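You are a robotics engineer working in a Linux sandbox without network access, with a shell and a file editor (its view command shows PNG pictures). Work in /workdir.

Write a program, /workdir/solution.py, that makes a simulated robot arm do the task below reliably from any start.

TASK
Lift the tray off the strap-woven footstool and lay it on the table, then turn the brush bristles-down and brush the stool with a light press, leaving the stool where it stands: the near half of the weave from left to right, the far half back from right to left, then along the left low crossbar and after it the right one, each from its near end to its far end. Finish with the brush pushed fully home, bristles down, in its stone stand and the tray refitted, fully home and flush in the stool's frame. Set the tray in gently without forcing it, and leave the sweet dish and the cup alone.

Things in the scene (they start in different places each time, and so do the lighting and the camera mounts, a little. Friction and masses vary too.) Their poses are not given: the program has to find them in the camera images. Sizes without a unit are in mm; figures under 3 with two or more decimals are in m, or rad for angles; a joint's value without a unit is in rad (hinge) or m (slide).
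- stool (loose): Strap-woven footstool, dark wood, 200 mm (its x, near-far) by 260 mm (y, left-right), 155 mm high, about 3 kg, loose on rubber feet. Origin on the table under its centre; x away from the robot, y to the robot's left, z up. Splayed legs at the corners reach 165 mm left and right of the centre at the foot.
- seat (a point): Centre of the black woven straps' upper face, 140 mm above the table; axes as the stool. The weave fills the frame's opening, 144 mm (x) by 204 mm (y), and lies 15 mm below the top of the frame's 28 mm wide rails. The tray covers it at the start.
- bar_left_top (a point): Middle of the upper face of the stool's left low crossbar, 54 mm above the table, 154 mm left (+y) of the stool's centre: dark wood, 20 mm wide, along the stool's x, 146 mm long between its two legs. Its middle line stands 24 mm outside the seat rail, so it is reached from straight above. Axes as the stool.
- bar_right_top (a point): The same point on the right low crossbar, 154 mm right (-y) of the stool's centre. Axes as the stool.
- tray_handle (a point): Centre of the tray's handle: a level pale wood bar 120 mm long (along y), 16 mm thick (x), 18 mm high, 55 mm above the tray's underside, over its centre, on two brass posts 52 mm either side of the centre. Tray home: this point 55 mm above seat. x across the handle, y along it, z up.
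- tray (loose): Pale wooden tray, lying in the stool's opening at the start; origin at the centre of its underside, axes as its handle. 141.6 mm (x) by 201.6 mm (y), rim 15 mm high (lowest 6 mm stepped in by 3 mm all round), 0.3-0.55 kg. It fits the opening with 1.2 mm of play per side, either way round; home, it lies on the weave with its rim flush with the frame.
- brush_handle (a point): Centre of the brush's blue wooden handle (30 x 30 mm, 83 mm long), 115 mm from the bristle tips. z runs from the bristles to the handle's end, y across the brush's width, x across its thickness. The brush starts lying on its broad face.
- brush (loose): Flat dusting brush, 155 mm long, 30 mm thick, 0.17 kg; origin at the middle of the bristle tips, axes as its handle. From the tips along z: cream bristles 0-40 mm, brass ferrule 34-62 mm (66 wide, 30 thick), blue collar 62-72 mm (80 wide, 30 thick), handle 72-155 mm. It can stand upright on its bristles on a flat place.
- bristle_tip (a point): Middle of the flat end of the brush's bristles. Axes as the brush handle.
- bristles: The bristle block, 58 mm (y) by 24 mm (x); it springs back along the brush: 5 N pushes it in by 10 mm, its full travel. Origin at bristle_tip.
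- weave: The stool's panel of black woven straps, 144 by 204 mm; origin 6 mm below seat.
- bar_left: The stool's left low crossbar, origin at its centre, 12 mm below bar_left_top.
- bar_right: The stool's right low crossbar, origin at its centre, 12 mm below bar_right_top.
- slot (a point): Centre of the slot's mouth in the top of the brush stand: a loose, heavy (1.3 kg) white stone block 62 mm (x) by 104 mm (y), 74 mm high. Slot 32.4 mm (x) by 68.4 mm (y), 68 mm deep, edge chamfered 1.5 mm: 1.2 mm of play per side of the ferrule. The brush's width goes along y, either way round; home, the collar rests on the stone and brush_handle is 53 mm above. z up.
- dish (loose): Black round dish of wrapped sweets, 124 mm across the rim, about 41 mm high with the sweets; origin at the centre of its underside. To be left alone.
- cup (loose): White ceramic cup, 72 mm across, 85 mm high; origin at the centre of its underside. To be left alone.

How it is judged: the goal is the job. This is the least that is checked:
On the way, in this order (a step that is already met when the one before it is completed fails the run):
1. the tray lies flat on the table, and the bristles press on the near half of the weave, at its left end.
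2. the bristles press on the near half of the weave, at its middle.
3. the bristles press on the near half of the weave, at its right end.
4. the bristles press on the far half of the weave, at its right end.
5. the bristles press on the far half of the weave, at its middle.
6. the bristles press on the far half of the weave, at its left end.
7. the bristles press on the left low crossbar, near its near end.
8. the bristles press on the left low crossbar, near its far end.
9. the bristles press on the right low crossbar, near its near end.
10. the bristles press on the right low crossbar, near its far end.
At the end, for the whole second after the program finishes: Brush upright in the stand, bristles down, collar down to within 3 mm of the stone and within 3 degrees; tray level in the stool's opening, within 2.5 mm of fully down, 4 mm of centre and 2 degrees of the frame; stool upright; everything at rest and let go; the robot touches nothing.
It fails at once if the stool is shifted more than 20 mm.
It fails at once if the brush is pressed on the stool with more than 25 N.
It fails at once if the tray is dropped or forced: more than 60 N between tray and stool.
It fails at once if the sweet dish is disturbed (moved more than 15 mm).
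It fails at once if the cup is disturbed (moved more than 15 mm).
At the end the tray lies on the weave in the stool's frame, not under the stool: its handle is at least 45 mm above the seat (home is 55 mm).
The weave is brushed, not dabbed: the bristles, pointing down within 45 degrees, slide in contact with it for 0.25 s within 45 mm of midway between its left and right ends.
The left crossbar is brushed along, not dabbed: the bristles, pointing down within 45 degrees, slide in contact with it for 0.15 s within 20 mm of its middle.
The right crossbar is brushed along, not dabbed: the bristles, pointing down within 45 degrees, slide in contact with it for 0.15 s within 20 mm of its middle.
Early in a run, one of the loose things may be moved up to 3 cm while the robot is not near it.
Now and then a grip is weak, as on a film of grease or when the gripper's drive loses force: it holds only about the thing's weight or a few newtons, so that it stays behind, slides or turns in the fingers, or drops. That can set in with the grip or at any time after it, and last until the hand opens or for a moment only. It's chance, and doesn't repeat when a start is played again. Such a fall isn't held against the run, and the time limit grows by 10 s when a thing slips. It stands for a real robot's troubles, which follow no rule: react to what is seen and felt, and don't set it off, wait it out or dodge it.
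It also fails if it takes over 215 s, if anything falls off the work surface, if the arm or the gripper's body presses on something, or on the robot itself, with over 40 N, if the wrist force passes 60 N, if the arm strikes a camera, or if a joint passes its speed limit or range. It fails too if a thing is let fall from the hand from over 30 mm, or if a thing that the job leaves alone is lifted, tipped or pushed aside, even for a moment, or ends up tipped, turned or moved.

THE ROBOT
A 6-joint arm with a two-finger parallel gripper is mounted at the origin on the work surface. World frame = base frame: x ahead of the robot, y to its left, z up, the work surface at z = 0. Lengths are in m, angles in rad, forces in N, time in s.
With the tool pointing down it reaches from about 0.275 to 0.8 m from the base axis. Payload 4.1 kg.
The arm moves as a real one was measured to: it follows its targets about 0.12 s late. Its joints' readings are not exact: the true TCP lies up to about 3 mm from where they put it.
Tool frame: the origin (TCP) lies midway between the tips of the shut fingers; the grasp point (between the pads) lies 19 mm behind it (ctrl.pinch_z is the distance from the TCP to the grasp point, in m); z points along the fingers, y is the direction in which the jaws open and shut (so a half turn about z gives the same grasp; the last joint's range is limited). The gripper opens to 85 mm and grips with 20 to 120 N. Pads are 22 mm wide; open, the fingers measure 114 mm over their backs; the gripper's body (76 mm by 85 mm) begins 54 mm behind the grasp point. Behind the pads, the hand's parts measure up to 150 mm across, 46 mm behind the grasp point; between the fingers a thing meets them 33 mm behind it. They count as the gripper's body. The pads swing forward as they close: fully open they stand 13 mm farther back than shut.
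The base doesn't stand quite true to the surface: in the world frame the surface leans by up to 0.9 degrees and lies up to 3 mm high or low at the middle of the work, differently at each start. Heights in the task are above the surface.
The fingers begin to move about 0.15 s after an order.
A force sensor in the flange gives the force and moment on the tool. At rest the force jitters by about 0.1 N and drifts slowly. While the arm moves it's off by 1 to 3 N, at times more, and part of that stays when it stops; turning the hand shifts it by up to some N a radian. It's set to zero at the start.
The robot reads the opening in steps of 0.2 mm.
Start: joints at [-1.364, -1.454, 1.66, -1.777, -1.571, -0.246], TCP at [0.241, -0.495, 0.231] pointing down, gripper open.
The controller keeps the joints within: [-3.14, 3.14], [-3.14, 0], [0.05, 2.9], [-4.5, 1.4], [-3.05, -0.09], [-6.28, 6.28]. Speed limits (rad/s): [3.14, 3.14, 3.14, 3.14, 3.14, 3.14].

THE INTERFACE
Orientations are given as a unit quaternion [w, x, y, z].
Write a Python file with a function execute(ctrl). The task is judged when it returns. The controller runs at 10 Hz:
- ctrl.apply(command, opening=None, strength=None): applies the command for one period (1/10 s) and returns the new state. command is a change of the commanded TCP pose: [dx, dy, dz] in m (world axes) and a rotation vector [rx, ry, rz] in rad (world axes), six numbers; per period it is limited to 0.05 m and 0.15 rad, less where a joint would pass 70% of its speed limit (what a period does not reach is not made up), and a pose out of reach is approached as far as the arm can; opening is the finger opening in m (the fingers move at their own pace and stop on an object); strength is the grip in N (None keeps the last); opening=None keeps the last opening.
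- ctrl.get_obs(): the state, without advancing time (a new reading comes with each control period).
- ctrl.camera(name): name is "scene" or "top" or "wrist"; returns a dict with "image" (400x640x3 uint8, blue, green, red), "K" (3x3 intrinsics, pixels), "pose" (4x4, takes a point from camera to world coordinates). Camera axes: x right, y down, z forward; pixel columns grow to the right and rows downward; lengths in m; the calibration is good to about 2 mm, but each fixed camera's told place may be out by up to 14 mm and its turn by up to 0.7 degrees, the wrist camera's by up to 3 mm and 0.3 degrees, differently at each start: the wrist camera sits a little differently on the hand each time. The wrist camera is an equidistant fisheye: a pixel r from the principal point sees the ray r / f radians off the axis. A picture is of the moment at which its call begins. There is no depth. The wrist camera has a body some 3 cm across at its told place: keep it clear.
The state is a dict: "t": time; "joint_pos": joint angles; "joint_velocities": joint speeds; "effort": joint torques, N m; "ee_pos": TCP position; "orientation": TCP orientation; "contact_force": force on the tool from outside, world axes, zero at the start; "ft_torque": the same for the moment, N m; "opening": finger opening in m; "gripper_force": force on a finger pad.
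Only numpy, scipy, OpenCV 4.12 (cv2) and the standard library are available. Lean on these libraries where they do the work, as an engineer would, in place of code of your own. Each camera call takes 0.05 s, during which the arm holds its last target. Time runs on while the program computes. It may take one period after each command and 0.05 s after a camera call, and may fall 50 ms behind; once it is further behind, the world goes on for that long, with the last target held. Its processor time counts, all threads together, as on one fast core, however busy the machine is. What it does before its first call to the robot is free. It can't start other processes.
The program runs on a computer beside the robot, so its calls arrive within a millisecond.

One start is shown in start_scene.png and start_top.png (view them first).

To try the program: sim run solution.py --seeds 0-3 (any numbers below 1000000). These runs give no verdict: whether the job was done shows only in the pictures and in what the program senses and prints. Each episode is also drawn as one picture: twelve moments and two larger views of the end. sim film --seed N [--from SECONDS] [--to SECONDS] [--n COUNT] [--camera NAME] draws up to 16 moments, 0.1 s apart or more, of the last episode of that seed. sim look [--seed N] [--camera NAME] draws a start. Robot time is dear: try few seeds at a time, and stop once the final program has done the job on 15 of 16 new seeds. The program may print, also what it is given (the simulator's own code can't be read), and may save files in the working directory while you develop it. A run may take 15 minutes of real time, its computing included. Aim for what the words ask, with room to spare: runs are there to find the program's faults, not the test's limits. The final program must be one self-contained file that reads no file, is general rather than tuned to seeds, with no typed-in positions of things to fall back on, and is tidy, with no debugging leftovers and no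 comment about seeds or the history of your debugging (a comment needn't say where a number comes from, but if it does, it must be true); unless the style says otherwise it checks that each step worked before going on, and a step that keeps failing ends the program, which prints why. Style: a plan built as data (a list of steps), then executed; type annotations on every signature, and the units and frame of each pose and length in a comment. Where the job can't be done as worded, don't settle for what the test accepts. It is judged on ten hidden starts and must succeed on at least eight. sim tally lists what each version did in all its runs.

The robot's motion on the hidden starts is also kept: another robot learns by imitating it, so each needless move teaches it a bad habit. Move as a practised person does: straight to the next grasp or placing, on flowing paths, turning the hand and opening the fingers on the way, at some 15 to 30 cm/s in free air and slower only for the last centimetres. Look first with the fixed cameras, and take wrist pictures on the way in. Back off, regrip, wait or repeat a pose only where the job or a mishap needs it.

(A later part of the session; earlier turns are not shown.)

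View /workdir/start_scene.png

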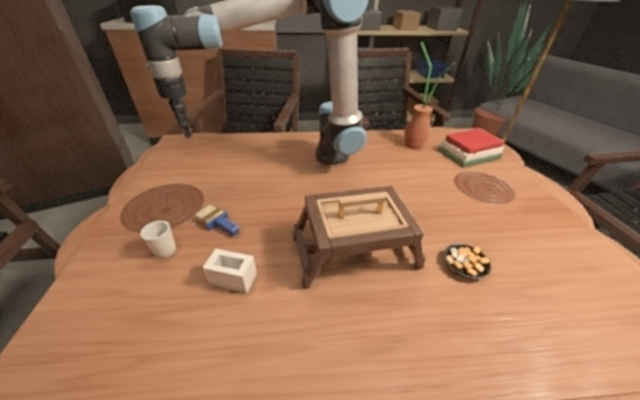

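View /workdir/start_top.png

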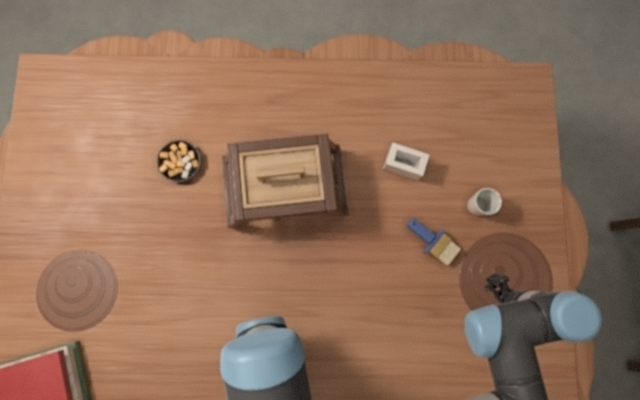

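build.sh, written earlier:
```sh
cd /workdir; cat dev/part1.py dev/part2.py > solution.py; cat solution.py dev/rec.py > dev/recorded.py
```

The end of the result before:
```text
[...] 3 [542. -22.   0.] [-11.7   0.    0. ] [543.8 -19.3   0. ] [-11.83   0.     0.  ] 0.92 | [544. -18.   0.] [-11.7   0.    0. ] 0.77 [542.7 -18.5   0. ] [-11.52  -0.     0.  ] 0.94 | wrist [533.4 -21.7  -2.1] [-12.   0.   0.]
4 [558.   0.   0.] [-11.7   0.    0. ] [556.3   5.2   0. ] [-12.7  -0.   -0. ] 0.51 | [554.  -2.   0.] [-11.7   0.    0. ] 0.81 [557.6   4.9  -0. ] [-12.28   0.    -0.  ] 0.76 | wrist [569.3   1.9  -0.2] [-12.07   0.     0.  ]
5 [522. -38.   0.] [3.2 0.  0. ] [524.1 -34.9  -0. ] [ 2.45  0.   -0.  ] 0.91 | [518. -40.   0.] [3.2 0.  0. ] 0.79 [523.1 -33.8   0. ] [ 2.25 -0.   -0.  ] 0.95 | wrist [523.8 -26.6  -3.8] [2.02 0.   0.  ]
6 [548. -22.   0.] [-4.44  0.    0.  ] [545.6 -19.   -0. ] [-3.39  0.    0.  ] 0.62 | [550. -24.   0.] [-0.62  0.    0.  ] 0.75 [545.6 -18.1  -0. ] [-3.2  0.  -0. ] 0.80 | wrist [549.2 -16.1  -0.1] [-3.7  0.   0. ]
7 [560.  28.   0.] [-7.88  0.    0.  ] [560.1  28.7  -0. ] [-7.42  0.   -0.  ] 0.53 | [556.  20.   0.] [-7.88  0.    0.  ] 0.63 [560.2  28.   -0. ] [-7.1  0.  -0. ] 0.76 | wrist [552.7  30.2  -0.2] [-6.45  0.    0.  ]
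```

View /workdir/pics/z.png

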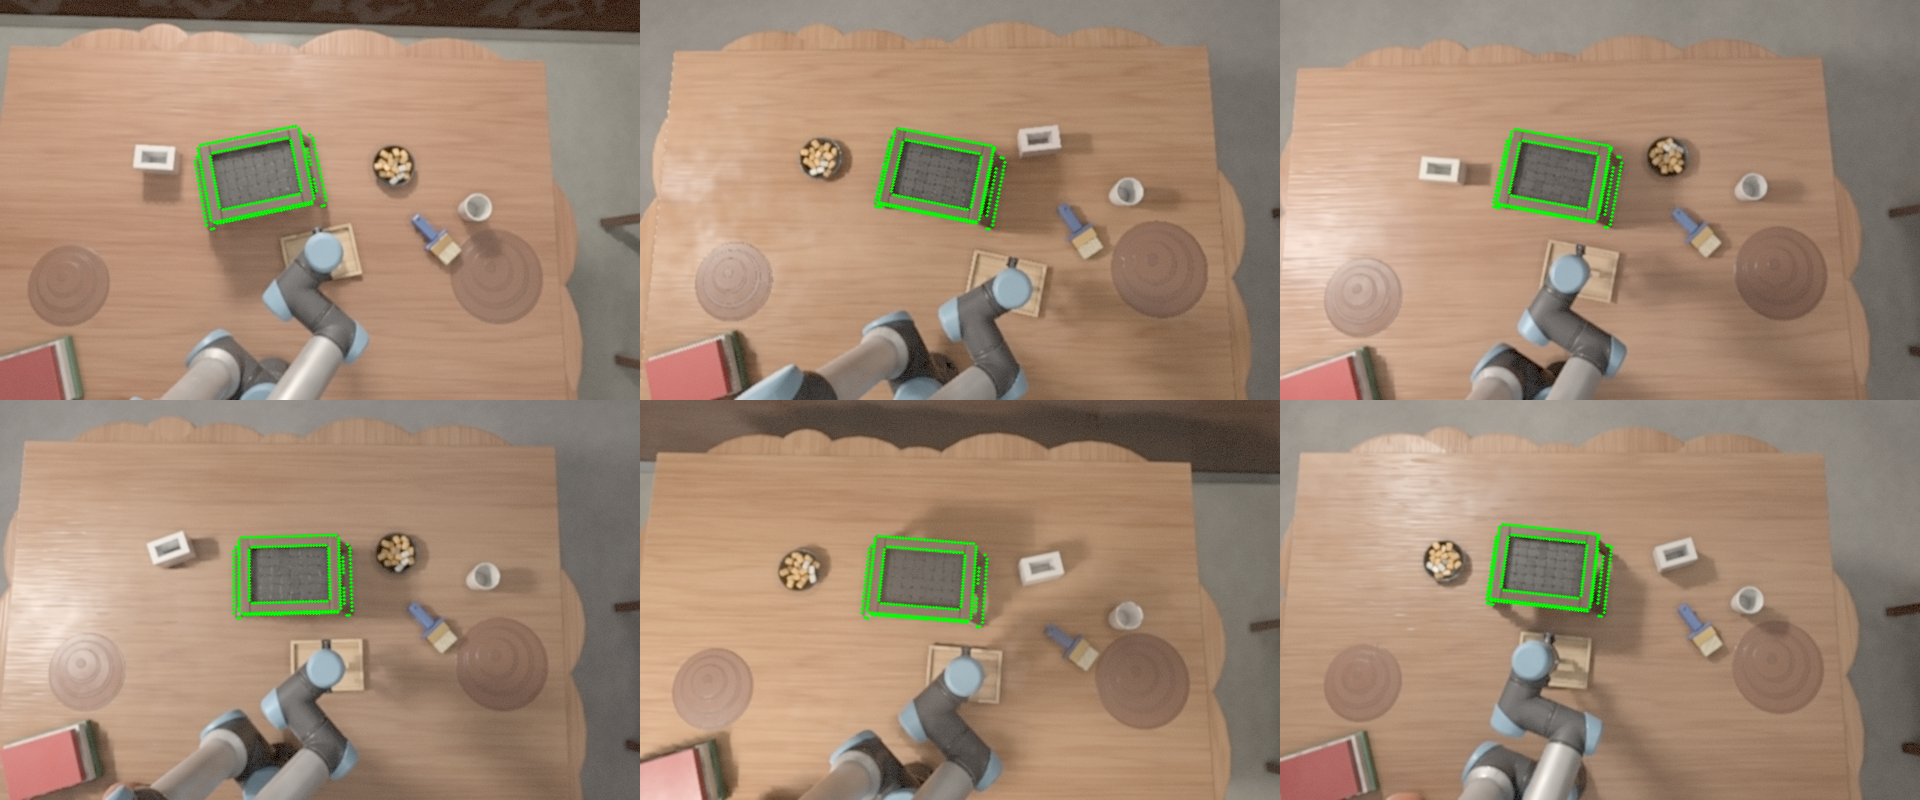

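```bash
cd /workdir && for n in 4 5 6; do python3 - <<E
import sys;sys.path.insert(0,'dev')
from tools import *
r=load($n)
for e in r['ev']:
    if e[2]=='>' and e[3]=='close_on':
        o=[x for x in r['obs'] if e[0]-.05<=x['t']<e[0]+1.3];f0=o[0]['contact_force']
        print($n,e[4],' '.join('%.0f/%.0f/%.0f'%(np.linalg.norm(x['contact_force']-f0),x['opening']*1e3,x['gripper_force']) for x in o))
E
done; python3 - <<'E'
import sys;sys.path.insert(0,'/workdir/dev')
from tools import *
for n in (2,3):
    r=load(n);print(n,' '.join('%.1f:%.0f/%.1f'%(x['t'],x['gripper_force'],x['opening']*1e3) for x in r['obs'] if x['op']==0 and x['opening']<.033 and (x['opening']>.02 and x['gripper_force']<70 or x['opening']<.02 and x['gripper_force']<40)))
E
```

```text
4 tray 0/32/0 2/32/0 1/32/0 1/32/0 1/26/0 4/15/49 5/15/49 6/15/49 6/15/49 5/15/49 6/15/49 4/15/49
4 brush 0/46/0 0/46/0 0/46/0 1/46/0 1/46/0 1/40/0 1/29/61 3/29/60 2/29/60 3/29/60 3/29/60 4/29/60
4 tray 0/32/0 1/32/0 1/32/0 1/32/0 1/26/0 4/15/49 5/15/49 6/15/49 6/15/49 6/15/49 7/15/49 6/15/49
5 tray 0/32/0 2/32/0 1/32/0 2/32/0 1/26/0 9/15/49 4/15/49 4/15/49 4/15/49 5/15/49 6/15/49 6/15/49
5 brush 0/46/0 1/46/0 1/46/0 1/46/0 1/46/0 1/40/0 0/29/60 2/29/60 2/29/60 3/29/60 2/29/60 3/29/60 1/29/60
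5 tray 0/32/0 1/32/0 1/32/0 1/32/0 1/26/0 6/15/50 4/15/49 4/15/49 5/15/49 5/15/49 6/15/49 5/15/49
6 tray 0/32/0 1/32/0 2/32/0 2/32/0 1/26/0 4/15/49 5/15/49 6/15/49 5/15/49 6/15/49 5/15/49 5/15/49
6 brush 0/46/0 1/46/0 1/46/0 1/46/0 1/46/0 1/40/0 2/29/61 2/29/60 2/29/60 2/29/60 3/29/60 4/29/60
6 tray 0/32/0 1/32/0 1/32/0 1/32/0 1/26/0 3/15/49 4/15/49 5/15/49 5/15/49 5/15/49 6/15/49 6/15/49
2 4.1:0/32.1 4.2:0/26.0 12.8:50/29.2 50.6:0/32.1 50.7:0/26.0
3 3.8:0/32.1 3.9:0/26.0 12.9:30/29.6 54.8:0/32.1 54.9:0/26.0
```

```bash
cd /workdir && PYTHONPATH=dev python3 - <<'E'
from ed import F
f=F('dev/part2.py')
f.rep("""        self.held: Thing | None = None
""","""        self.stool_from_top: Pose | None = None  # where the top camera last had the bare stool
        self.held: Thing | None = None
""")
f.rep("""    def screened(self""",'''    def follow_stool(self, view: View) -> None:
        """Move the stool by as much as the top camera shows it to have moved since the last look."""
        found = self.search_near(STOOL, view, self.stool_from_top if self.stool_from_top is not None
                                 else self.stool.steady_pose, 0.04)[0]
        fit = fit_edges(STOOL, found, view, np.array([0.01, 0.01, 1e-4, 1e-4, 1e-4, 0.1]), (4, 3, 2, 2))
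        if fit.good and self.stool_from_top is None:
            self.stool_from_top = fit.pose
        elif fit.good and misfit(STOOL, fit.pose, self.stool_from_top) > 0.004:
            self.stool.pose = self.stool.pose @ inv(self.stool_from_top) @ fit.pose
            self.stool_from_top = fit.pose

    def screened(self''')
# grip
f.rep("""        self.tray_home = np.eye(4)
""","""        self.seat = shift(z=SEAT)            # the tray's home, in the frame of the stool's steady pose
        self.doubt_seat = False              # the tray has failed to go in there
""")
f.rep("""            self.lose()
        if self.picture:""","""            self.lose()
        if scene.held and arm.state['gripper_force'] < arm.strength / 3 and not self.slipping:
            self.distrust_grip(f"the grip on the {scene.held.name} has gone weak")
        if self.picture:""")
f.between("        self.slipping = True\n        tray_under_way","    def await_sighting",'''        self.distrust_grip(f"the {thing.name} slips in the fingers")

    def distrust_grip(self, why: str) -> None:
        """Stop for a fresh grip, unless carrying on is the quickest way to put the thing down."""
        thing, self.slipping = self.scene.held, True
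        tray_under_way = thing is self.scene.tray and norm((thing.pose - self.taken_from)[:2, 3]) > 0.02
        if not (self.committed or tray_under_way):
            self.arm.halt(self.arm.commanded)
            raise Trouble(why)

''')
f.rep("""            if self.misses == 2 and thing is scene.brush and not self.committed:
                self.slipping = True
                self.arm.halt(self.arm.commanded)
                raise Trouble("the brush has turned out of sight in the fingers")
""","""            if self.misses == 2 and thing is scene.brush:
                self.distrust_grip("the brush has turned out of sight in the fingers")
""")
f.rep("""        openings = deque([np.inf] * 2, 2)
""","""        openings, free = deque([np.inf] * 2, 2), arm.wrench
""")
f.rep("""        scene.held, scene.grip, self.width = thing,""","""        if norm((arm.wrench - free)[:3]) > BUMP or arm.state['gripper_force'] < strength / 3:
            arm.opening = width + 0.03
            arm.wait(SMOOTHING)
            raise Trouble(f"the grip on the {thing.name} is weak or to one side")
        scene.held, scene.grip, self.width = thing,""")
f.rep("""            tray.shape, self.tray_home = TRAY, self.taken_from
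        self.rise(0.035)""","""            tray.shape, self.seat = TRAY, inv(scene.stool.steady_pose) @ self.taken_from
        elif scene.stool_from_top is not None:
            scene.follow_stool(scene.view('top'))
        self.rise(0.035)""")
f.rep("""        self.take(self.scene.brush, grasp, 0.03, BRUSH_GRIP)
""","""        self.take(self.scene.brush, grasp, 0.03, BRUSH_GRIP)
        self.scene.follow_stool(self.scene.view('top'))
""")
f.rep("""            self.take_tray() if thing is scene.tray else self.take_brush()""","""            take = self.take_tray if thing is scene.tray else self.take_brush
            take()""")
f.rep("""        if room < -0.004:
""","""        if room < -0.004:
            brush.lost = True
""")
f.rep("""        facing = shift(*-self.tray_home[:3, 3]) @ nearest_way_round(self.tray_home, scene.tray.pose)""",
"""        home = self.tray_home()
        facing = shift(*-home[:3, 3]) @ home""")
f.rep("3 * norm(spots - self.tray_home[:3, 3])","3 * norm(spots - home[:3, 3])")
f.between("        arm.lower([(shift(z=-0.01) @ spot","    def tray_on_table",'''        if not arm.lower([(shift(z=-0.015) @ spot @ inv(scene.grip), CREEP)], 3.5):
            raise Trouble("the tray does not meet the table")
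        self.let_go()
        self.chores.extend([scene.follow_stool, *(partial(scene.follow_from_top, thing)
                                                  for thing in (scene.brush, scene.stand, scene.dish, scene.cup))])

''')
f.save()
E
python3 dev/show.py 4 8 14 eo | cut -c1-110
```

```text
8.07    [319.9 -50.2  36.3] F[ 0.4  2.6 -0.3] M[ 0.08 -0.   -0.02] op36.1 g0
8.07 < open_fingers tray
8.17    [319.8 -50.2  36.9] F[ 0.3  2.1 -0.6] M[ 0.07 -0.01 -0.03] op46.0 g0
8.27    [319.8 -50.1  40.4] F[ 0.1  2.6 -0.4] M[ 0.06  0.01 -0.01] op46.0 g0
8.37    [319.8 -50.2  47.5] F[-0.5  2.4 -1. ] M[ 0.05 -0.03 -0.02] op46.0 g0
8.47    [319.9 -50.3  58.1] F[-0.5  2.3 -0.3] M[0.05 0.01 0.01] op46.0 g0
8.67    [320.  -50.3  73.6] F[ 0.6  1.8 -1.1] M[ 0.06 -0.01 -0.01] op46.0 g0
8.68 > hold brush
8.68 > take_brush
8.68 > choose_brush_grasp
8.68 < choose_brush_grasp (array([[ 7.07106781e-01,  8.65956056e-17, -7.07106781e-01,        -5
8.68 > take brush 0.03 60.0
8.68 > approach brush
8.68 > travel
8.77    [320.6 -51.2  81.6] F[0.2 2.6 0.1] M[0.09 0.04 0.  ] op46.0 g0
8.92    [324.3 -56.9  92. ] F[-0.9  3.3 -0.2] M[ 0.16  0.1  -0.01] op58.8 g0
9.02    [330.4 -66.2  99.4] F[-0.6  2.9 -0.6] M[ 0.2   0.05 -0.02] op60.0 g0
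9.12    [340.2 -81.2 108.2] F[-0.9  1.6  1.1] M[ 0.29  0.04 -0.02] op60.0 g0
9.22    [ 353.1 -100.6  118.4] F[1.4 1.7 0.2] M[ 0.32 -0.06 -0.03] op60.0 g0
9.37    [ 369.5 -125.   128.2] F[-0.3  3.9  0.4] M[ 0.5  -0.03 -0.06] op60.0 g0
9.47    [ 382.1 -144.1  133. ] F[1.3 4.6 1.9] M[ 0.51 -0.13 -0.03] op60.0 g0
9.57    [ 396.7 -166.   135.8] F[0.6 3.3 2.2] M[ 0.57 -0.25 -0.03] op60.0 g0
9.67    [ 411.7 -188.5  136.3] F[0.8 2.9 1.8] M[ 0.63 -0.32 -0.02] op60.0 g0
9.82    [ 429.1 -214.5  133.9] F[-0.8  3.5  0.9] M[ 0.78 -0.28 -0.1 ] op60.0 g0
9.92    [ 441.2 -232.8  129.1] F[1.4 3.2 1. ] M[ 0.75 -0.49 -0.05] op60.0 g0
10.02    [ 453.4 -251.9  120.1] F[-0.2  2.7  1.2] M[ 0.75 -0.55 -0.04] op60.0 g0
10.12    [ 464.9 -270.1  107.2] F[1.  5.1 1.1] M[ 0.82 -0.65 -0.04] op60.0 g0
10.12 > await_sighting brush
10.12 < await_sighting True
10.27    [ 476.6 -290.    89.2] F[0.9 5.1 0.2] M[ 0.89 -0.71 -0.09] op60.0 g0
10.37    [ 481.6 -302.6   77.1] F[ 1.1  4.5 -1.8] M[ 0.89 -0.86 -0.05] op60.0 g0
10.47    [ 483.5 -314.8   63.8] F[ 1.7  3.9 -1. ] M[ 0.9  -0.95 -0.03] op60.0 g0
10.57    [ 480.9 -324.6   51.6] F[ 2.1  3.7 -1.1] M[ 0.92 -0.96  0.01] op60.0 g0
10.72    [ 474.  -332.9   40. ] F[ 1.   4.2 -0.7] M[ 0.91 -0.91 -0.07] op60.0 g0
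10.82    [ 469.1 -337.5   33.3] F[ 1.7  3.9 -1. ] M[ 0.89 -0.89 -0.08] op54.2 g0
10.92    [ 464.3 -341.8   26.9] F[ 1.6  4.5 -1. ] M[ 0.93 -0.91 -0.06] op46.0 g0
11.02    [ 460.6 -345.2   21.8] F[1.6 4.5 0.6] M[ 0.89 -0.88 -0.05] op46.0 g0
11.03 > close_on brush 0.03 60.0
11.17    [ 457.3 -348.5   17.2] F[1.8 4.5 0.4] M[ 0.92 -0.91 -0.06] op46.0 g0
11.27    [ 455.6 -350.1   14.8] F[1.2 4.6 0.3] M[ 0.91 -0.88 -0.08] op46.0 g0
11.37    [ 454.4 -351.4   13. ] F[0.7 5.1 0.2] M[ 0.91 -0.89 -0.07] op46.0 g0
11.47    [ 453.8 -351.9   12.1] F[ 1.9  4.8 -0. ] M[ 0.92 -0.91 -0.07] op46.0 g0
11.57    [ 453.7 -352.1   12. ] F[ 1.4  4.5 -0.4] M[ 0.91 -0.91 -0.06] op40.0 g0
11.67    [ 453.7 -352.2   12.1] F[2.5 5.4 0.8] M[ 0.88 -0.83 -0.05] op29.2 g61
11.82    [ 453.6 -352.1   12.5] F[ 1.6  4.7 -2.1] M[ 1.19 -1.22 -0.08] op29.2 g60
11.92    [ 453.5 -352.    15.8] F[ 1.1  3.9 -1.6] M[ 1.19 -1.25 -0.08] op29.2 g60
12.02    [ 453.5 -352.    22.7] F[ 1.7  4.1 -1.9] M[ 1.2  -1.24 -0.08] op29.2 g60
12.03 > brush_along
12.03 > approach stool
12.03 > travel
12.12    [ 453.7 -351.1   32.6] F[ 1.1  4.3 -2.8] M[ 1.18 -1.24 -0.05] op29.2 g60
12.27    [ 455.  -345.8   48.5] F[ 2.1  4.3 -3.2] M[ 1.16 -1.26 -0.  ] op29.2 g60
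12.37    [ 456.9 -336.9   61.8] F[ 2.1  2.8 -0.9] M[ 1.1  -1.15 -0.03] op29.2 g60
12.47    [ 460.2 -322.7   78. ] F[ 1.   2.9 -2. ] M[ 1.04 -1.06 -0.02] op29.2 g60
12.57    [ 464.3 -304.4   96. ] F[ 1.1  4.2 -2.3] M[ 1.01 -0.87 -0.05] op29.2 g60
12.72    [ 469.4 -281.5  117.9] F[ 0.9  4.2 -3.3] M[ 0.91 -0.83 -0.02] op29.2 g60
12.82    [ 473.3 -264.2  133.5] F[ 1.2  3.8 -2.2] M[ 0.82 -0.65 -0.03] op29.2 g60
12.92    [ 477.6 -244.9  151.7] F[ 0.3  3.  -1. ] M[ 0.73 -0.52 -0.02] op29.2 g60
13.02    [ 482.1 -225.1  170.2] F[ 0.4  3.5 -1. ] M[ 0.62 -0.39 -0.02] op29.2 g60
13.17    [ 487.2 -201.8  192. ] F[ 1.5  3.4 -4.1] M[ 0.42 -0.26 -0.01] op29.2 g60
13.27    [ 491.1 -184.4  207.7] F[-0.2  4.1 -1.6] M[ 0.32 -0.17 -0.01] op29.2 g60
13.37    [ 495.5 -164.9  225.9] F[-0.7  4.5 -0.3] M[ 0.22 -0.08 -0.  ] op29.2 g60
13.47    [ 500.  -145.   244.4] F[ 0.5  2.7 -1.1] M[ 0.09  0.01 -0.  ] op29.2 g60
13.62    [ 505.1 -121.4  265.8] F[-0.8  3.6 -3.7] M[-0.23  0.14 -0.01] op29.2 g60
13.72    [ 509.3 -102.9  278.7] F[ 0.1  1.5 -0.9] M[-0.3   0.16 -0.02] op29.2 g60
13.82    [514.3 -80.9 289.8] F[ 0.7  1.2 -1.1] M[-0.43  0.22  0.01] op29.2 g60
13.92    [519.7 -56.7 296.7] F[-0.6  1.5 -1.2] M[-0.58  0.25  0.01] op29.2 g60
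```

```bash
cd /workdir && PYTHONPATH=dev python3 - <<'E'
from ed import F
f=F('dev/part2.py')
f.between("        self.chores.extend","    def tray_on_table",'''        scene.look_from_top(scene.stool, scene.brush, scene.dish, scene.cup)

''')
f.between("    def follow_from_top","    def screened",'''    def look_from_top(self, *things: Thing) -> None:
        """Take note of those things that the top camera shows to have been moved."""
        view = self.view('top')
        for thing in things:
            pose, score = self.search_near(thing.shape, view, thing.steady_pose, 0.042)
            if thing is self.stool:
                self.follow_stool(fit_edges(STOOL, pose, view, np.array([0.01, 0.01, 1e-4, 1e-4, 1e-4, 0.1]),
                                            (4, 3, 2, 2)))
            elif score > 0.45 and norm((pose - thing.pose)[:3, 3]) > 0.008:
                thing.pose = pose

    def follow_stool(self, fit: Fit) -> None:
        """Move the stool by the change between two top pictures, in which that camera's errors cancel."""
        if fit.good and self.stool_from_top is None:
            self.stool_from_top = fit.pose
        elif fit.good and misfit(STOOL, fit.pose, self.stool_from_top) > 0.004:
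            self.stool.pose = self.stool.steady_pose @ inv(self.stool_from_top) @ fit.pose
            self.stool_from_top = fit.pose

''')
f.rep("""        elif scene.stool_from_top is not None:
            scene.follow_stool(scene.view('top'))""","""        elif not tray.askew or self.taken_from[2, 3] < BAR:
            scene.look_from_top(scene.stool)""")
f.rep("""        elif not tray.askew or self.taken_from[2, 3] < BAR:
""","""        elif self.taken_from[2, 3] < BAR:
""")
f.rep("self.scene.follow_stool(self.scene.view('top'))","self.scene.look_from_top(self.scene.stool, self.scene.stand)")
f.rep("""            clear = self.holding_at(tips_at(stroke.start, RAIL + ROOM))
            if len(self.touches):
                self.travel(clear)
            else:
                self.approach(scene.stool, clear)
        self.watched = None
""","""            self.travel(self.holding_at(tips_at(stroke.start, RAIL + ROOM)))
""")
f.between("    def refit_tray","\n\n# ---------------------------------------------------------------- the plan",'''    def tray_home(self) -> Pose:
        return nearest_way_round(self.scene.stool.steady_pose @ self.seat, self.scene.tray.pose)

    def refit_tray(self) -> None:
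        """Put the tray back the way it came out; if that has failed, go by a fresh look at the stool."""
        above = self.holding_at(lambda: shift(z=STOOL_SOCKET.mouth + ROOM) @ self.tray_home())
        if self.doubt_seat:
            self.approach(self.scene.stool, above)
        else:
            self.travel(above)
        self.watched, self.doubt_seat = None, True
        self.insert(self.tray_home, STOOL_SOCKET)
        self.let_go()

    def tray_in_stool(self) -> bool:
        relative = inv(self.tray_home()) @ self.scene.tray.pose
        return bool(norm(relative[:2, 3]) < 0.008 and relative[2, 3] < 0.003 and abs(relative[0, 1]) < 0.04
                    and tilt(relative) < 0.035)
''')
f.rep("""        self.doubt_seat = False              # the tray has failed to go in there
""","""        self.doubt_seat = False              # the tray has been tried there already
""")
f.save()
E
sh dev/build.sh; grep -n "tray_home" dev/part2.py; cat dev/summ.py
```

```text
816:        home = self.tray_home()
935:    def tray_home(self) -> Pose:
940:        above = self.holding_at(lambda: shift(z=STOOL_SOCKET.mouth + ROOM) @ self.tray_home())
946:        self.insert(self.tray_home, STOOL_SOCKET)
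950:        relative = inv(self.tray_home()) @ self.scene.tray.pose
from tools import *
import sys
for n in sys.argv[1:]:
    r=load(n);O=r['obs'];t=np.array([o['t'] for o in O]);F=np.array([o['contact_force'] for o in O]);M=np.array([o['ft_torque'] for o in O]);g=np.array([o['gripper_force'] for o in O]);P=np.array([o['ee_pos'] for o in O]);op=np.array([o['opening'] for o in O])
    out=[];trav=0
    for e in r['ev']:
        if e[2]=='>' and e[3]=='lower':a=e[0]
        if e[2]=='<' and e[3]=='lower':
            m=(t>=a)&(t<=e[0]+.2);d=F[m]-np.median(F[m][:8],0);dm=M[m]-np.median(M[m][2:8],0);out.append('lower %.1fs Fz%.0f M%.1f'%(e[0]-a,d[:,2].max(),np.abs(dm[3:-4,:2]).max() if len(dm)>7 else 0))
        if e[2]=='<' and e[3]=='touch_down':out.append('td%.1f'%(1e3*float(e[4].split('(')[2].split(')')[0])))
        if e[2]=='>' and e[3]=='travel':trav+=1
        if e[2]=='<' and e[3]=='await_sighting' and e[4]=='False':out.append('NOSIGHT@%.1f'%e[0])
    dips=[round(t[i],1) for i in range(2,len(g)-2) if g[i-1]>35 and g[i]<g[i-1]-6 and O[i]['op']==0]
    G=[np.linalg.inv(c['grip']) for c in r['pics'] if c['held']=='brush']
    v=np.linalg.norm(np.diff(P,axis=0),axis=1)/np.diff(t)
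    print(n,'T%.1f travels %d'%(t[-1],trav),*out,'dips',dips,'grip',*[(x[[0,2],3]*1e3).round(1).tolist()+[round(np.degrees(np.arccos(-x[2,2])),1)] for x in (G[2:3]+G[-1:])],'vmax %.2f'%v.max())
```

```bash
cd /workdir && PYTHONPATH=dev python3 - <<'E'
from ed import F
f=F('dev/part2.py')
f.rep("""            doubt = np.r_[to_own_axes @ [0.01, 0.01, 0.004], to_own_axes""","""            height_doubt = 1e-4 if thing is self.stool else 0.004  # the stool's is known from the tray
            doubt = np.r_[to_own_axes @ [0.01, 0.01, height_doubt], to_own_axes""")
f.rep("(0.002, 0.025), (0.0003, CREEP)","(0.003, 0.015), (0.0003, CREEP)")
f.save()
E
sh dev/build.sh; sim run dev/recorded.py --seeds 5,7-9 2>&1 | tail -30; python3 dev/summ.py 8 9 10 11
```

```text
  peaks (forces smoothed over 0.04 s; joint_speed as a share of its limit): {'wrist_N': 20.43, 'joint_speed': 0.4}
  printed:
    Done in 46.0 s.
    /workdir/runs/r008.pkl end t=46.0
seed 7: ran (64.43 s, 1.63 s of it while the program computed)
  peaks (forces smoothed over 0.04 s; joint_speed as a share of its limit): {'wrist_N': 19.33, 'joint_speed': 0.7}
  printed:
    39.8 s, put the brush in its stand: the brush is not where it should be
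    39.8 s, put the brush in its stand: the brush lies where the hand cannot get at it
    45.9 s, put the brush in its stand: the brush has turned out of sight in the fingers
    58.9 s, put the brush in its stand: the brush is not where it should be
    63.0 s, put the brush in its stand: the brush slips in the fingers
    Stopped: could not put the brush in its stand in 5 attempts.
    /workdir/runs/r009.pkl end t=63.0
seed 8: ran (57.05 s, 0.25 s of it while the program computed)
  peaks (forces smoothed over 0.04 s; joint_speed as a share of its limit): {'wrist_N': 15.88, 'joint_speed': 0.67}
  printed:
    5.2 s, lay the tray on the table: the tray slips in the fingers
    Done in 55.8 s.
    /workdir/runs/r011.pkl end t=55.8
seed 9: ran (46.64 s, 0.14 s of it while the program computed)
  peaks (forces smoothed over 0.04 s; joint_speed as a share of its limit): {'wrist_N': 18.22, 'joint_speed': 0.44}
  printed:
    Done in 45.3 s.
    /workdir/runs/r010.pkl end t=45.3
seed 5 drawn, picture: /workdir/pics/film_32_5.png
seed 7 drawn, picture: /workdir/pics/film_32_7.png
seed 8 drawn, picture: /workdir/pics/film_32_8.png
seed 9 drawn, picture: /workdir/pics/film_32_9.png
4 run
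8 T46.0 travels 9 lower 1.6s Fz18 M0.0 td3.0 td-1.7 td1.3 td-0.9 lower 3.0s Fz6 M0.3 lower 2.8s Fz5 M0.2 dips [] grip [-4.5, 115.8, np.float64(45.2)] [-3.8, 115.9, np.float64(45.7)] vmax 0.28
9 T63.0 travels 20 lower 1.5s Fz19 M0.0 td1.9 td-1.1 td1.3 td0.1 lower 3.0s Fz8 M0.2 lower 1.6s Fz5 M0.1 lower 3.1s Fz9 M0.6 dips [] grip [-6.6, 114.7, np.float64(44.3)] [-10.8, 121.5, np.float64(49.8)] vmax 0.28
10 T45.3 travels 9 lower 1.3s Fz20 M0.0 td0.6 td-0.5 td0.1 td2.6 lower 3.2s Fz10 M0.7 lower 2.4s Fz10 M0.2 dips [] grip [-3.3, 115.3, np.float64(46.3)] [-3.2, 115.5, np.float64(46.3)] vmax 0.27
11 T55.8 travels 11 lower 2.2s Fz6 M2.3 lower 1.4s Fz15 M0.0 td1.8 td-1.2 td0.9 td4.3 lower 1.8s Fz11 M0.0 lower 2.0s Fz9 M0.4 lower 2.8s Fz1 M0.1 dips [np.float64(7.0)] grip [-4.4, 115.0, np.float64(45.8)] [-4.0, 115.0, np.float64(46.5)] vmax 0.27
```

```bash
cd /workdir && python3 dev/show.py 9 28 64 ef | cut -c1-170
```

View /workdir/pics/film_32_7.png

```text
28.16       p64 held BRUSH [ -4.6  -0.  112.7] [-0.1 41.  -0.1] 241 0.87
28.61       p65 held PRESSED_BRUSH [ -4.2  -0.  113.1] [-0.1 40.7 -0.1] 190 0.83
29.06       p66 held PRESSED_BRUSH [ -3.5  -0.  113.5] [-0.1 41.5 -0.1] 190 0.84
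29.21 < touch_down (np.float64(0.00014345229098678552), array([-0.21294301, -1.50843426, 
29.51       p67 held PRESSED_BRUSH [ -3.6  -0.  113.6] [-0.1 41.1 -0. ] 190 0.82
29.96       p68 held PRESSED_BRUSH [ -3.3  -0.  113.7] [-0.1 41.3 -0. ] 190 0.80
30.41       p69 held PRESSED_BRUSH [ -4.1  -0.1 113.1] [-0.1 41.4 -0. ] 190 0.83
30.86       p70 held PRESSED_BRUSH [ -4.5  -0.1 113.1] [-0.1 40.2 -0.1] 190 0.82
31.21 > hold brush
31.21 > approach stand
31.21 > travel
31.31       p71 held BRUSH [ -3.8  -0.  113.3] [-0.1 41.4 -0.1] 241 0.85
31.76       p72 held BRUSH [ -3.8  -0.  113.2] [-0.1 41.2 -0.1] 239 0.81
32.21       p73 held BRUSH [ -4.   -0.1 113.7] [-0.1 40.9 -0.1] 239 0.83
32.36       p73 STAND [623.8 329.3   1.8] [ 2.28 -0.01  0.01] 102 0.70
32.36       p73 STAND [624.3 331.3   0.5] [ 2.28 -0.02  0.  ] 98 0.79
32.66       p74 held BRUSH [ -4.1  -0.  113.6] [-0.1 40.9 -0.1] 241 0.79
32.81       p74 STAND [623.9 323.2   4.4] [ 2.63 -0.04  0.02] 182 0.64
32.81       p74 STAND [623.9 323.1   4.5] [ 2.66 -0.04  0.02] 182 0.65
33.11       p75 held BRUSH [ -4.1   0.  113.6] [-0.2 40.8 -0.1] 241 0.79
33.11 > await_sighting stand
33.11 < await_sighting True
33.26       p75 STAND [623.1 321.3   5.5] [ 2.22 -0.06  0.07] 186 0.82
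33.56       p76 held BRUSH [ -3.3  -0.1 113.6] [-0.1 41.5 -0.1] 241 0.79
33.56 > insert
33.56 > lower
34.01       p77 held PRESSED_BRUSH [ -2.8  -0.1 113.6] [-0.1 41.6 -0.1] 190 0.76
34.46       p78 held PRESSED_BRUSH [ -3.1  -0.  113.5] [-0.1 41.3 -0.1] 190 0.75
34.91       p79 held PRESSED_BRUSH [ -3.5  -0.  113.6] [-0.1 41.7 -0.1] 190 0.70
35.36       p80 held PRESSED_BRUSH [ -3.1  -0.  113.5] [-0.1 41.7 -0.1] 164 0.72
35.81       p81 held PRESSED_BRUSH [ -3.5  -0.  113.6] [-0.1 41.3 -0.1] 154 0.78
36.26       p82 held PRESSED_BRUSH [ -3.4  -0.  113.8] [-0.2 41.2 -0.1] 142 0.88
36.61 < lower True
36.61 > let_go
36.61 > open_fingers
36.91 < open_fingers brush
37.31       p83 BRUSH [620.8 320.6  96.6] [  55.91   89.44 -125.93] 146 0.58
37.76       p84 BRUSH [621.4 320.7  96.3] [109.95  89.34 -72.05] 150 0.58
37.76 > find_again brush
38.21 > travel
39.11 > travel
39.76 > locate brush
39.76       p86 BRUSH [628.5 324.5 101.9] [-84.29 -49.47  70.47] 210 0.26
39.76       p86 BRUSH [625.3 326.5 101.4] [-81.75 -50.63  70.56] 207 0.42
39.76       p86 BRUSH [620.3 321.5  94.3] [100.22  87.57  97.69] 70 0.69
39.76       p86 BRUSH [620.8 321.   94.6] [108.96  87.39 105.98] 65 0.67
39.76       p86 BRUSH [626.8 324.8  98.3] [ 81.7  -46.62 104.36] 203 0.22
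39.76       p86 BRUSH [626.6 325.   98.1] [ 81.57 -46.53 104.33] 205 0.27
39.76       p86 BRUSH [627.5 324.4 105.2] [-90.91 -54.66  84.3 ] 208 0.31
39.76       p86 BRUSH [624.6 325.3 105. ] [-89.36 -54.02  83.86] 205 0.38
39.76       p86 BRUSH [620.2 321.6  94.3] [103.46  88.44 101.4 ] 69 0.71
39.76       p86 BRUSH [620.8 320.7  95.1] [112.65  87.86 109.76] 64 0.68
39.76       p86 BRUSH [620.9 321.7  89.1] [101.47  87.18  99.12] 69 0.55
39.76       p86 BRUSH [620.9 322.   89.6] [44.8  85.89 42.05] 60 0.65
39.76 < locate True
39.76 > hold brush
39.76 > take_brush
39.76 > choose_brush_grasp
39.76 ! choose_brush_grasp Trouble('the brush lies where the hand cannot get at it')
39.76 ! take_brush Trouble('the brush lies where the hand cannot get at it')
39.76 ! hold Trouble('the brush lies where the hand cannot get at it')
39.76 > find_again brush
40.82 > travel
41.62 > travel
42.27 > locate brush
42.27       p88 BRUSH [618.  322.6 108.5] [38.12 86.23 35.86] 63 0.58
42.27       p88 BRUSH [618.5 319.7 108.3] [46.8  87.78 43.81] 66 0.50
42.27       p88 BRUSH [626.2 323.5  94.1] [ 88.3  -44.66  99.14] 198 0.26
42.27       p88 BRUSH [627.5 323.3  94.3] [ 88.41 -43.47 101.01] 200 0.27
42.27       p88 BRUSH [629.2 323.3  81. ] [-165.23  -67.04  -12.82] 210 0.28
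42.27       p88 BRUSH [630.7 327.1  81.8] [-171.75  -64.5    -4.5 ] 182 0.35
42.27       p88 BRUSH [626.  322.   97.8] [-82.11 -44.34  79.45] 207 0.38
42.27       p88 BRUSH [627.3 318.   98.9] [-81.88 -44.03  79.95] 205 0.37
42.27       p88 BRUSH [619.2 322.5  97.6] [-1.51 85.08 -3.42] 59 0.64
42.27       p88 BRUSH [619.3 321.5  97.3] [-2.15 85.06 -4.71] 61 0.59
42.27       p88 BRUSH [629.3 325.2  89.3] [38.13 84.61 26.  ] 57 0.32
42.27       p88 BRUSH [629.3 322.9  89.6] [33.86 84.11 22.37] 67 0.43
42.27 < locate True
42.27 > hold brush
42.27 > take_brush
42.27 > choose_brush_grasp
42.27 < choose_brush_grasp (array([[ 7.07106781e-01, -1.58333754e-16, -7.07106781e-01,        -1
42.27 > take brush 0.03 60.0
42.27 > approach brush
42.27 > travel
42.97       p89 BRUSH [617.4 328.  109.7] [  23.53   86.33 -158.7 ] 71 0.50
43.42       p90 BRUSH [618.1 320.3 107.9] [  59.83   85.71 -123.33] 161 0.75
43.62 > await_sighting brush
43.62 < await_sighting True
43.87       p91 BRUSH [615.  320.9 104.7] [  60.66   86.33 -123.13] 167 0.43
44.32       p92 BRUSH [619.6 321.9 108.5] [  62.55   85.7  -121.26] 158 0.39
44.52 > close_on brush 0.03 60.0
45.12       p93 held BRUSH [-12.3  -0.  116.2] [-0.  45.2 -0. ] 150 0.26
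45.12       p93 held BRUSH [ -7.7  -0.  132. ] [-0.  38.6 -0. ] 93 0.38
45.12       p93 held BRUSH [ -7.5  -0.  133.2] [-0.  37.2  0. ] 89 0.41
45.12       p93 held BRUSH [ -5.   -0.  132.4] [-0.  42.2 -0. ] 93 0.50
45.12       p93 held BRUSH [-17.4   0.  118.3] [-0.  48.9 -0. ] 151 0.29
45.12       p94 STOOL [545.9  40.1   1.4] [-7.91 -0.   -0.  ] 320 0.71
45.52       p95 held BRUSH [-13.8  -0.1 114.5] [-0.  45.1 -0. ] 158 0.00
45.52       p95 held BRUSH [-13.   -0.1 121.5] [-0.  46.6 -0. ] 156 0.00
45.52       p95 held BRUSH [ -8.6   0.  126.2] [-0.  44.2 -0. ] 155 0.14
45.52       p95 held BRUSH [ -9.1  -0.  130.3] [-0.  39.3 -0. ] 153 0.36
45.52       p95 held BRUSH [ -7.6  -0.  126.1] [-0.  45.5 -0. ] 156 0.25
45.52 > approach stand
45.52 > travel
45.73       p95 STAND [623.4 320.7   7.6] [ 2.33 -0.01  0.03] 113 0.00
45.73       p95 STAND [621.9 320.    5. ] [ 1.08 -0.05  0.05] 117 0.78
45.83 > await_sighting stand
45.83 < await_sighting True
45.93       p96 held BRUSH [-13.8  -0.  114.9] [-0.  45.6 -0. ] 241 0.28
45.93       p96 held BRUSH [-16.6  -0.1 118.9] [-0.  46.5 -0. ] 243 0.35
45.93       p96 held BRUSH [-20.3  -0.  117.9] [-0.  41.4 -0. ] 221 0.41
45.93       p96 held BRUSH [-19.2  -0.  118.3] [-0.  45.9 -0. ] 222 0.32
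45.93       p96 held BRUSH [-16.4  -0.  118.8] [-0.  46.7 -0. ] 243 0.36
45.93 > distrust_grip the brush has turned out of sight in the fingers
45.93 ! distrust_grip Trouble('the brush has turned out of sight in the fingers')
45.93 > hold brush
45.93 > put_back brush
45.93 > lay_brush_blind
46.38       p97 held BRUSH [-14.1  -0.  114.4] [-0. 45.  0.] 241 0.28
46.38       p97 held BRUSH [-18.1  -0.  119.5] [-0.  43.9 -0. ] 245 0.33
46.38       p97 held BRUSH [-18.3  -0.  118.3] [-0.  44.3 -0. ] 243 0.27
46.38       p97 held BRUSH [-18.4   0.  118. ] [-0.  44.3 -0. ] 243 0.28
46.38       p97 held BRUSH [-18.3  -0.  118.5] [-0.  44.2 -0. ] 243 0.28
46.63 > standing_place
46.63 > travel
46.83       p98 held BRUSH [-13.9  -0.  114.9] [-0. 45.  0.] 241 0.27
46.83       p98 held BRUSH [-18.6  -0.1 119.3] [-0.  43.1 -0. ] 245 0.37
46.83       p98 held BRUSH [-16.8  -0.1 119.3] [ 0.  45.2  0. ] 243 0.31
46.83       p98 held BRUSH [-16.7  -0.  118.5] [-0.  45.9  0. ] 243 0.30
46.83       p98 held BRUSH [-11.   -0.  125.4] [-0.  45.4 -0. ] 245 0.24
47.28       p99 held BRUSH [-13.8  -0.  114.5] [-0.  45.3 -0. ] 241 0.26
47.28       p99 held BRUSH [-17.4  -0.  118.9] [ 0. 45.  0.] 243 0.27
47.28       p99 held BRUSH [-18.4  -0.  119.3] [-0.  43.9 -0. ] 245 0.29
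47.28       p99 held BRUSH [-17.8  -0.  118.6] [ 0.  44.9  0. ] 243 0.28
47.28       p99 held BRUSH [-17.3  -0.  119. ] [ 0.  45.2  0. ] 243 0.28
47.53 > lower
47.73       p100 held BRUSH [-13.7  -0.1 114.8] [-0.  45.3 -0. ] 241 0.26
47.73       p100 held BRUSH [-18.9  -0.  117.7] [-0.  43.8 -0. ] 243 0.34
47.73       p100 held BRUSH [-19.1  -0.  117.7] [-0.  43.3 -0. ] 245 0.37
47.73       p100 held BRUSH [-18.5   0.  117.6] [-0.1 43.6 -0. ] 243 0.36
47.73       p100 held BRUSH [-11.9   0.  120.7] [-0.  52.7 -0. ] 243 0.39
48.18       p101 held BRUSH [-13.8   0.  114.6] [-0.  45.1 -0. ] 202 0.33
48.18       p101 held BRUSH [-15.8  -0.  118.9] [-0.  49.2 -0. ] 168 0.48
48.18       p101 held BRUSH [-15.9  -0.  119. ] [-0.  49.6 -0. ] 198 0.37
48.18       p101 held BRUSH [-14.9  -0.  118.8] [-0.  50.9 -0. ] 196 0.36
48.18       p101 held BRUSH [-14.7   0.  118.6] [-0.  51.7 -0. ] 166 0.41
48.63       p102 held BRUSH [-13.2  -0.  115.3] [-0.  45.4 -0. ] 162 0.31
48.63       p102 held BRUSH [ -6.6  -0.  131.8] [-0.  40.4 -0. ] 172 0.53
48.63       p102 held BRUSH [ -5.6  -0.  132. ] [-0.  41.5 -0. ] 166 0.56
48.63       p102 held BRUSH [ -5.4  -0.  132.6] [-0.  41.3 -0. ] 169 0.58
48.63       p102 held BRUSH [ -5.7  -0.1 132.6] [-0.  41.1  0. ] 172 0.58
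49.08       p103 held BRUSH [-13.8  -0.  114.4] [-0.  45.1 -0. ] 150 0.00
49.08       p103 held BRUSH [ -5.9  -0.  131.3] [-0. 42. -0.] 152 0.50
49.08       p103 held BRUSH [ -4.4  -0.  131.9] [-0. 43. -0.] 151 0.50
49.08       p103 held BRUSH [ -7.1  -0.  132. ] [-0.  39.3 -0. ] 155 0.49
49.08       p103 held BRUSH [ -5.6  -0.  135.9] [-0.  36.2 -0. ] 159 0.25
49.08 < lower True
49.08 > let_go
49.08 > open_fingers
49.43 < open_fingers brush
49.83       p104 BRUSH [691.7 320.9  82.4] [ 85.85  89.2  -95.52] 154 0.61
49.83 > take_brush
49.83 > choose_brush_grasp
49.83 < choose_brush_grasp (array([[ 7.07106781e-01,  8.65956056e-17, -7.07106781e-01,        -1
49.83 > take brush 0.03 60.0
49.83 > approach brush
49.83 > travel
49.98 > await_sighting brush
49.98 < await_sighting True
50.13       p105 BRUSH [691.7 320.9  82.7] [  19.5    88.16 -161.53] 155 0.91
50.58       p106 BRUSH [692.  320.8  82.4] [  16.94   87.79 -163.96] 158 0.87
50.88 > close_on brush 0.03 60.0
51.43       p108 held BRUSH [-13.9  -0.  114.5] [-0.  44.7 -0. ] 146 0.72
51.43       p109 STOOL [545.4  40.2   1.4] [-7.7 -0.  -0. ] 320 0.73
51.83       p110 held BRUSH [-14.   -0.  114.4] [-0.1 44.7 -0.1] 157 0.69
51.83 > approach stand
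51.83 > travel
51.98       p110 STAND [622.3 320.1   5.8] [ 2.2  -0.08  0.03] 94 0.84
51.98       p110 STAND [622.3 320.1   5.7] [ 2.21 -0.08  0.03] 94 0.84
52.28       p111 held BRUSH [-12.3   0.  114.7] [-0. 46. -0.] 241 0.71
52.43       p111 STAND [622.8 320.3   6. ] [ 2.14 -0.01  0.01] 58 0.89
52.53 > await_sighting stand
52.53 < await_sighting True
52.73       p112 held BRUSH [-14.   -0.  114.4] [-0.1 44.9 -0.1] 241 0.76
52.88       p112 STAND [622.6 320.4   6.1] [2.15 0.   0.03] 92 0.84
52.98 > insert
52.98 > lower
53.18       p113 held PRESSED_BRUSH [-14.1  -0.  114.4] [-0.1 44.4 -0.1] 190 0.75
53.63       p114 held PRESSED_BRUSH [-13.9  -0.  114.4] [-0.1 44.4 -0.1] 190 0.76
54.08       p115 held PRESSED_BRUSH [-14.    0.  114.4] [-0.1 44.9 -0.1] 190 0.73
54.53       p116 held PRESSED_BRUSH [-14.1  -0.  114.3] [-0.1 44.8 -0.1] 164 0.67
54.98       p117 held PRESSED_BRUSH [-14.    0.  114.4] [-0.1 44.8 -0.1] 160 0.67
55.43       p118 held PRESSED_BRUSH [-12.2   0.  114.8] [-0.1 45.9 -0.1] 146 0.51
55.43       p118 held PRESSED_BRUSH [ -9.8  -0.  115.2] [-0.1 48.  -0.1] 148 0.94
55.43 > distrust_grip the brush slips in the fingers
55.88       p119 held PRESSED_BRUSH [-10.1  -0.  115.1] [-0.  47.9 -0. ] 142 0.95
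56.13 < lower True
56.13 > let_go
56.13 > open_fingers
56.43 < open_fingers brush
56.83       p120 BRUSH [624.5 320.6  96.7] [155.03  88.23 -27.21] 146 0.81
56.83 > find_again brush
57.28 > travel
58.28 > travel
58.93 > locate brush
58.93       p122 BRUSH [628.1 329.   91.9] [ 91.65 -35.17 -80.97] 188 0.24
58.93       p122 BRUSH [627.5 331.   91.5] [ 93.04 -34.65 -82.69] 191 0.25
58.93       p122 BRUSH [624.9 333.8  90.2] [ 88.37 -31.69  97.89] 184 0.16
58.93       p122 BRUSH [626.1 335.2  90.5] [ 87.32 -32.93  94.59] 185 0.15
58.93       p122 BRUSH [625.2 324.4  95.6] [ 81.99 -43.22 104.71] 199 0.29
58.93       p122 BRUSH [628.  325.2  95.7] [ 83.23 -44.79 102.02] 201 0.18
58.93       p122 BRUSH [628.8 323.2 106.2] [-90.64 -54.61  86.49] 207 0.28
58.93       p122 BRUSH [626.6 325.8 105.6] [-95.12 -55.13  87.12] 205 0.43
58.93       p122 BRUSH [624.5 321.4  94.8] [20.91 86.48 18.79] 65 0.78
58.93       p122 BRUSH [620.7 320.7  95.1] [24.71 85.86 21.37] 59 0.64
58.93       p122 BRUSH [622.4 321.3 106.5] [14.72 86.74 11.97] 65 0.55
58.93       p122 BRUSH [619.  328.  107.4] [ 4.39 85.78  0.85] 58 0.55
58.93 < locate True
58.93 > hold brush
58.93 > take_brush
58.93 > choose_brush_grasp
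58.93 < choose_brush_grasp (array([[ 7.07106781e-01, -1.58333754e-16, -7.07106781e-01,        -1
58.93 > take brush 0.03 60.0
58.93 > approach brush
58.93 > travel
59.58       p123 BRUSH [619.1 327.3 107.2] [   4.42   86.13 -178.8 ] 57 0.62
60.02       p124 BRUSH [617.8 327.  107. ] [  12.2    85.99 -170.13] 150 0.10
60.23 > await_sighting brush
60.23 < await_sighting True
60.48       p125 BRUSH [617.6 322.3 106.4] [ -5.24  86.   172.04] 164 0.53
60.92       p126 BRUSH [615.9 325.8 104.3] [   9.94   85.48 -173.63] 156 0.31
61.12 > close_on brush 0.03 60.0
61.73       p127 held BRUSH [-12.8   0.2 113.9] [-0.1 45.2 -0. ] 148 0.10
61.73       p127 held BRUSH [ -7.4   0.1 127.1] [-0.1 44.6 -0. ] 93 0.50
61.73       p127 held BRUSH [ -7.8   0.1 127.3] [-0.  43.7 -0. ] 93 0.50
61.73       p127 held BRUSH [ -3.4   0.1 127.2] [-0.1 48.  -0. ] 146 0.50
61.73       p127 held BRUSH [-16.6   0.1 142.4] [-0.  23.8 -0. ] 42 0.54
61.73       p128 STOOL [545.6  40.    1.4] [-7.78 -0.   -0.  ] 320 0.76
62.12       p129 held BRUSH [-13.3   0.2 113.6] [-0.1 45.1 -0. ] 158 0.00
62.12       p129 held BRUSH [ -6.9   0.1 127.3] [-0.1 44.8 -0. ] 152 0.50
62.12       p129 held BRUSH [ -4.1   0.1 127.2] [-0.  47.1 -0. ] 154 0.50
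62.12       p129 held BRUSH [ -7.1   0.2 127.6] [-0.1 44.2 -0. ] 152 0.50
62.12       p129 held BRUSH [-10.8   0.3 121.5] [-0.1 49.8 -0. ] 156 0.62
62.12 > approach stand
62.12 > travel
62.27       p129 STAND [626.9 319.2   1.4] [ 2.93 -0.15  0.  ] 120 0.04
62.27       p129 STAND [623.4 326.9   4.3] [ 2.8  -0.05  0.03] 110 0.45
62.27       p129 STAND [624.9 327.4   7.3] [ 3.27 -0.    0.01] 105 0.00
62.27       p129 STAND [619.5 328.4   2.5] [ 3.5  -0.01  0.02] 130 0.00
62.58       p130 held BRUSH [-11.    0.2 121.8] [-0.1 48.4 -0.1] 243 0.42
62.58       p130 held BRUSH [ -4.2   0.1 127.6] [-0.1 48.5 -0. ] 245 0.58
62.58       p130 held BRUSH [ -4.    0.1 127.8] [-0.1 48.5 -0. ] 245 0.58
62.58       p130 held BRUSH [ -5.5   0.2 128.1] [-0.  46.1  0. ] 245 0.58
62.58       p130 held BRUSH [ -8.1   0.1 122.7] [-0.  49.6 -0. ] 243 0.35
62.58 > await_sighting stand
62.73       p130 STAND [623.2 327.    5.8] [ 3.39 -0.04  0.01] 100 0.95
62.73       p130 STAND [623.2 327.    5.8] [ 3.41 -0.04  0.01] 97 0.95
62.73 < await_sighting True
63.02       p131 held BRUSH [-11.8   0.2 121.9] [-0.  47.5 -0. ] 243 0.35
63.02       p131 held BRUSH [ -3.1   0.2 128. ] [-0.1 49.3 -0. ] 245 0.49
63.02       p131 held BRUSH [ -4.5   0.1 127.9] [-0.1 47.6 -0. ] 245 0.68
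63.02 > distrust_grip the brush slips in the fingers
63.02 ! distrust_grip Trouble('the brush slips in the fingers')
```

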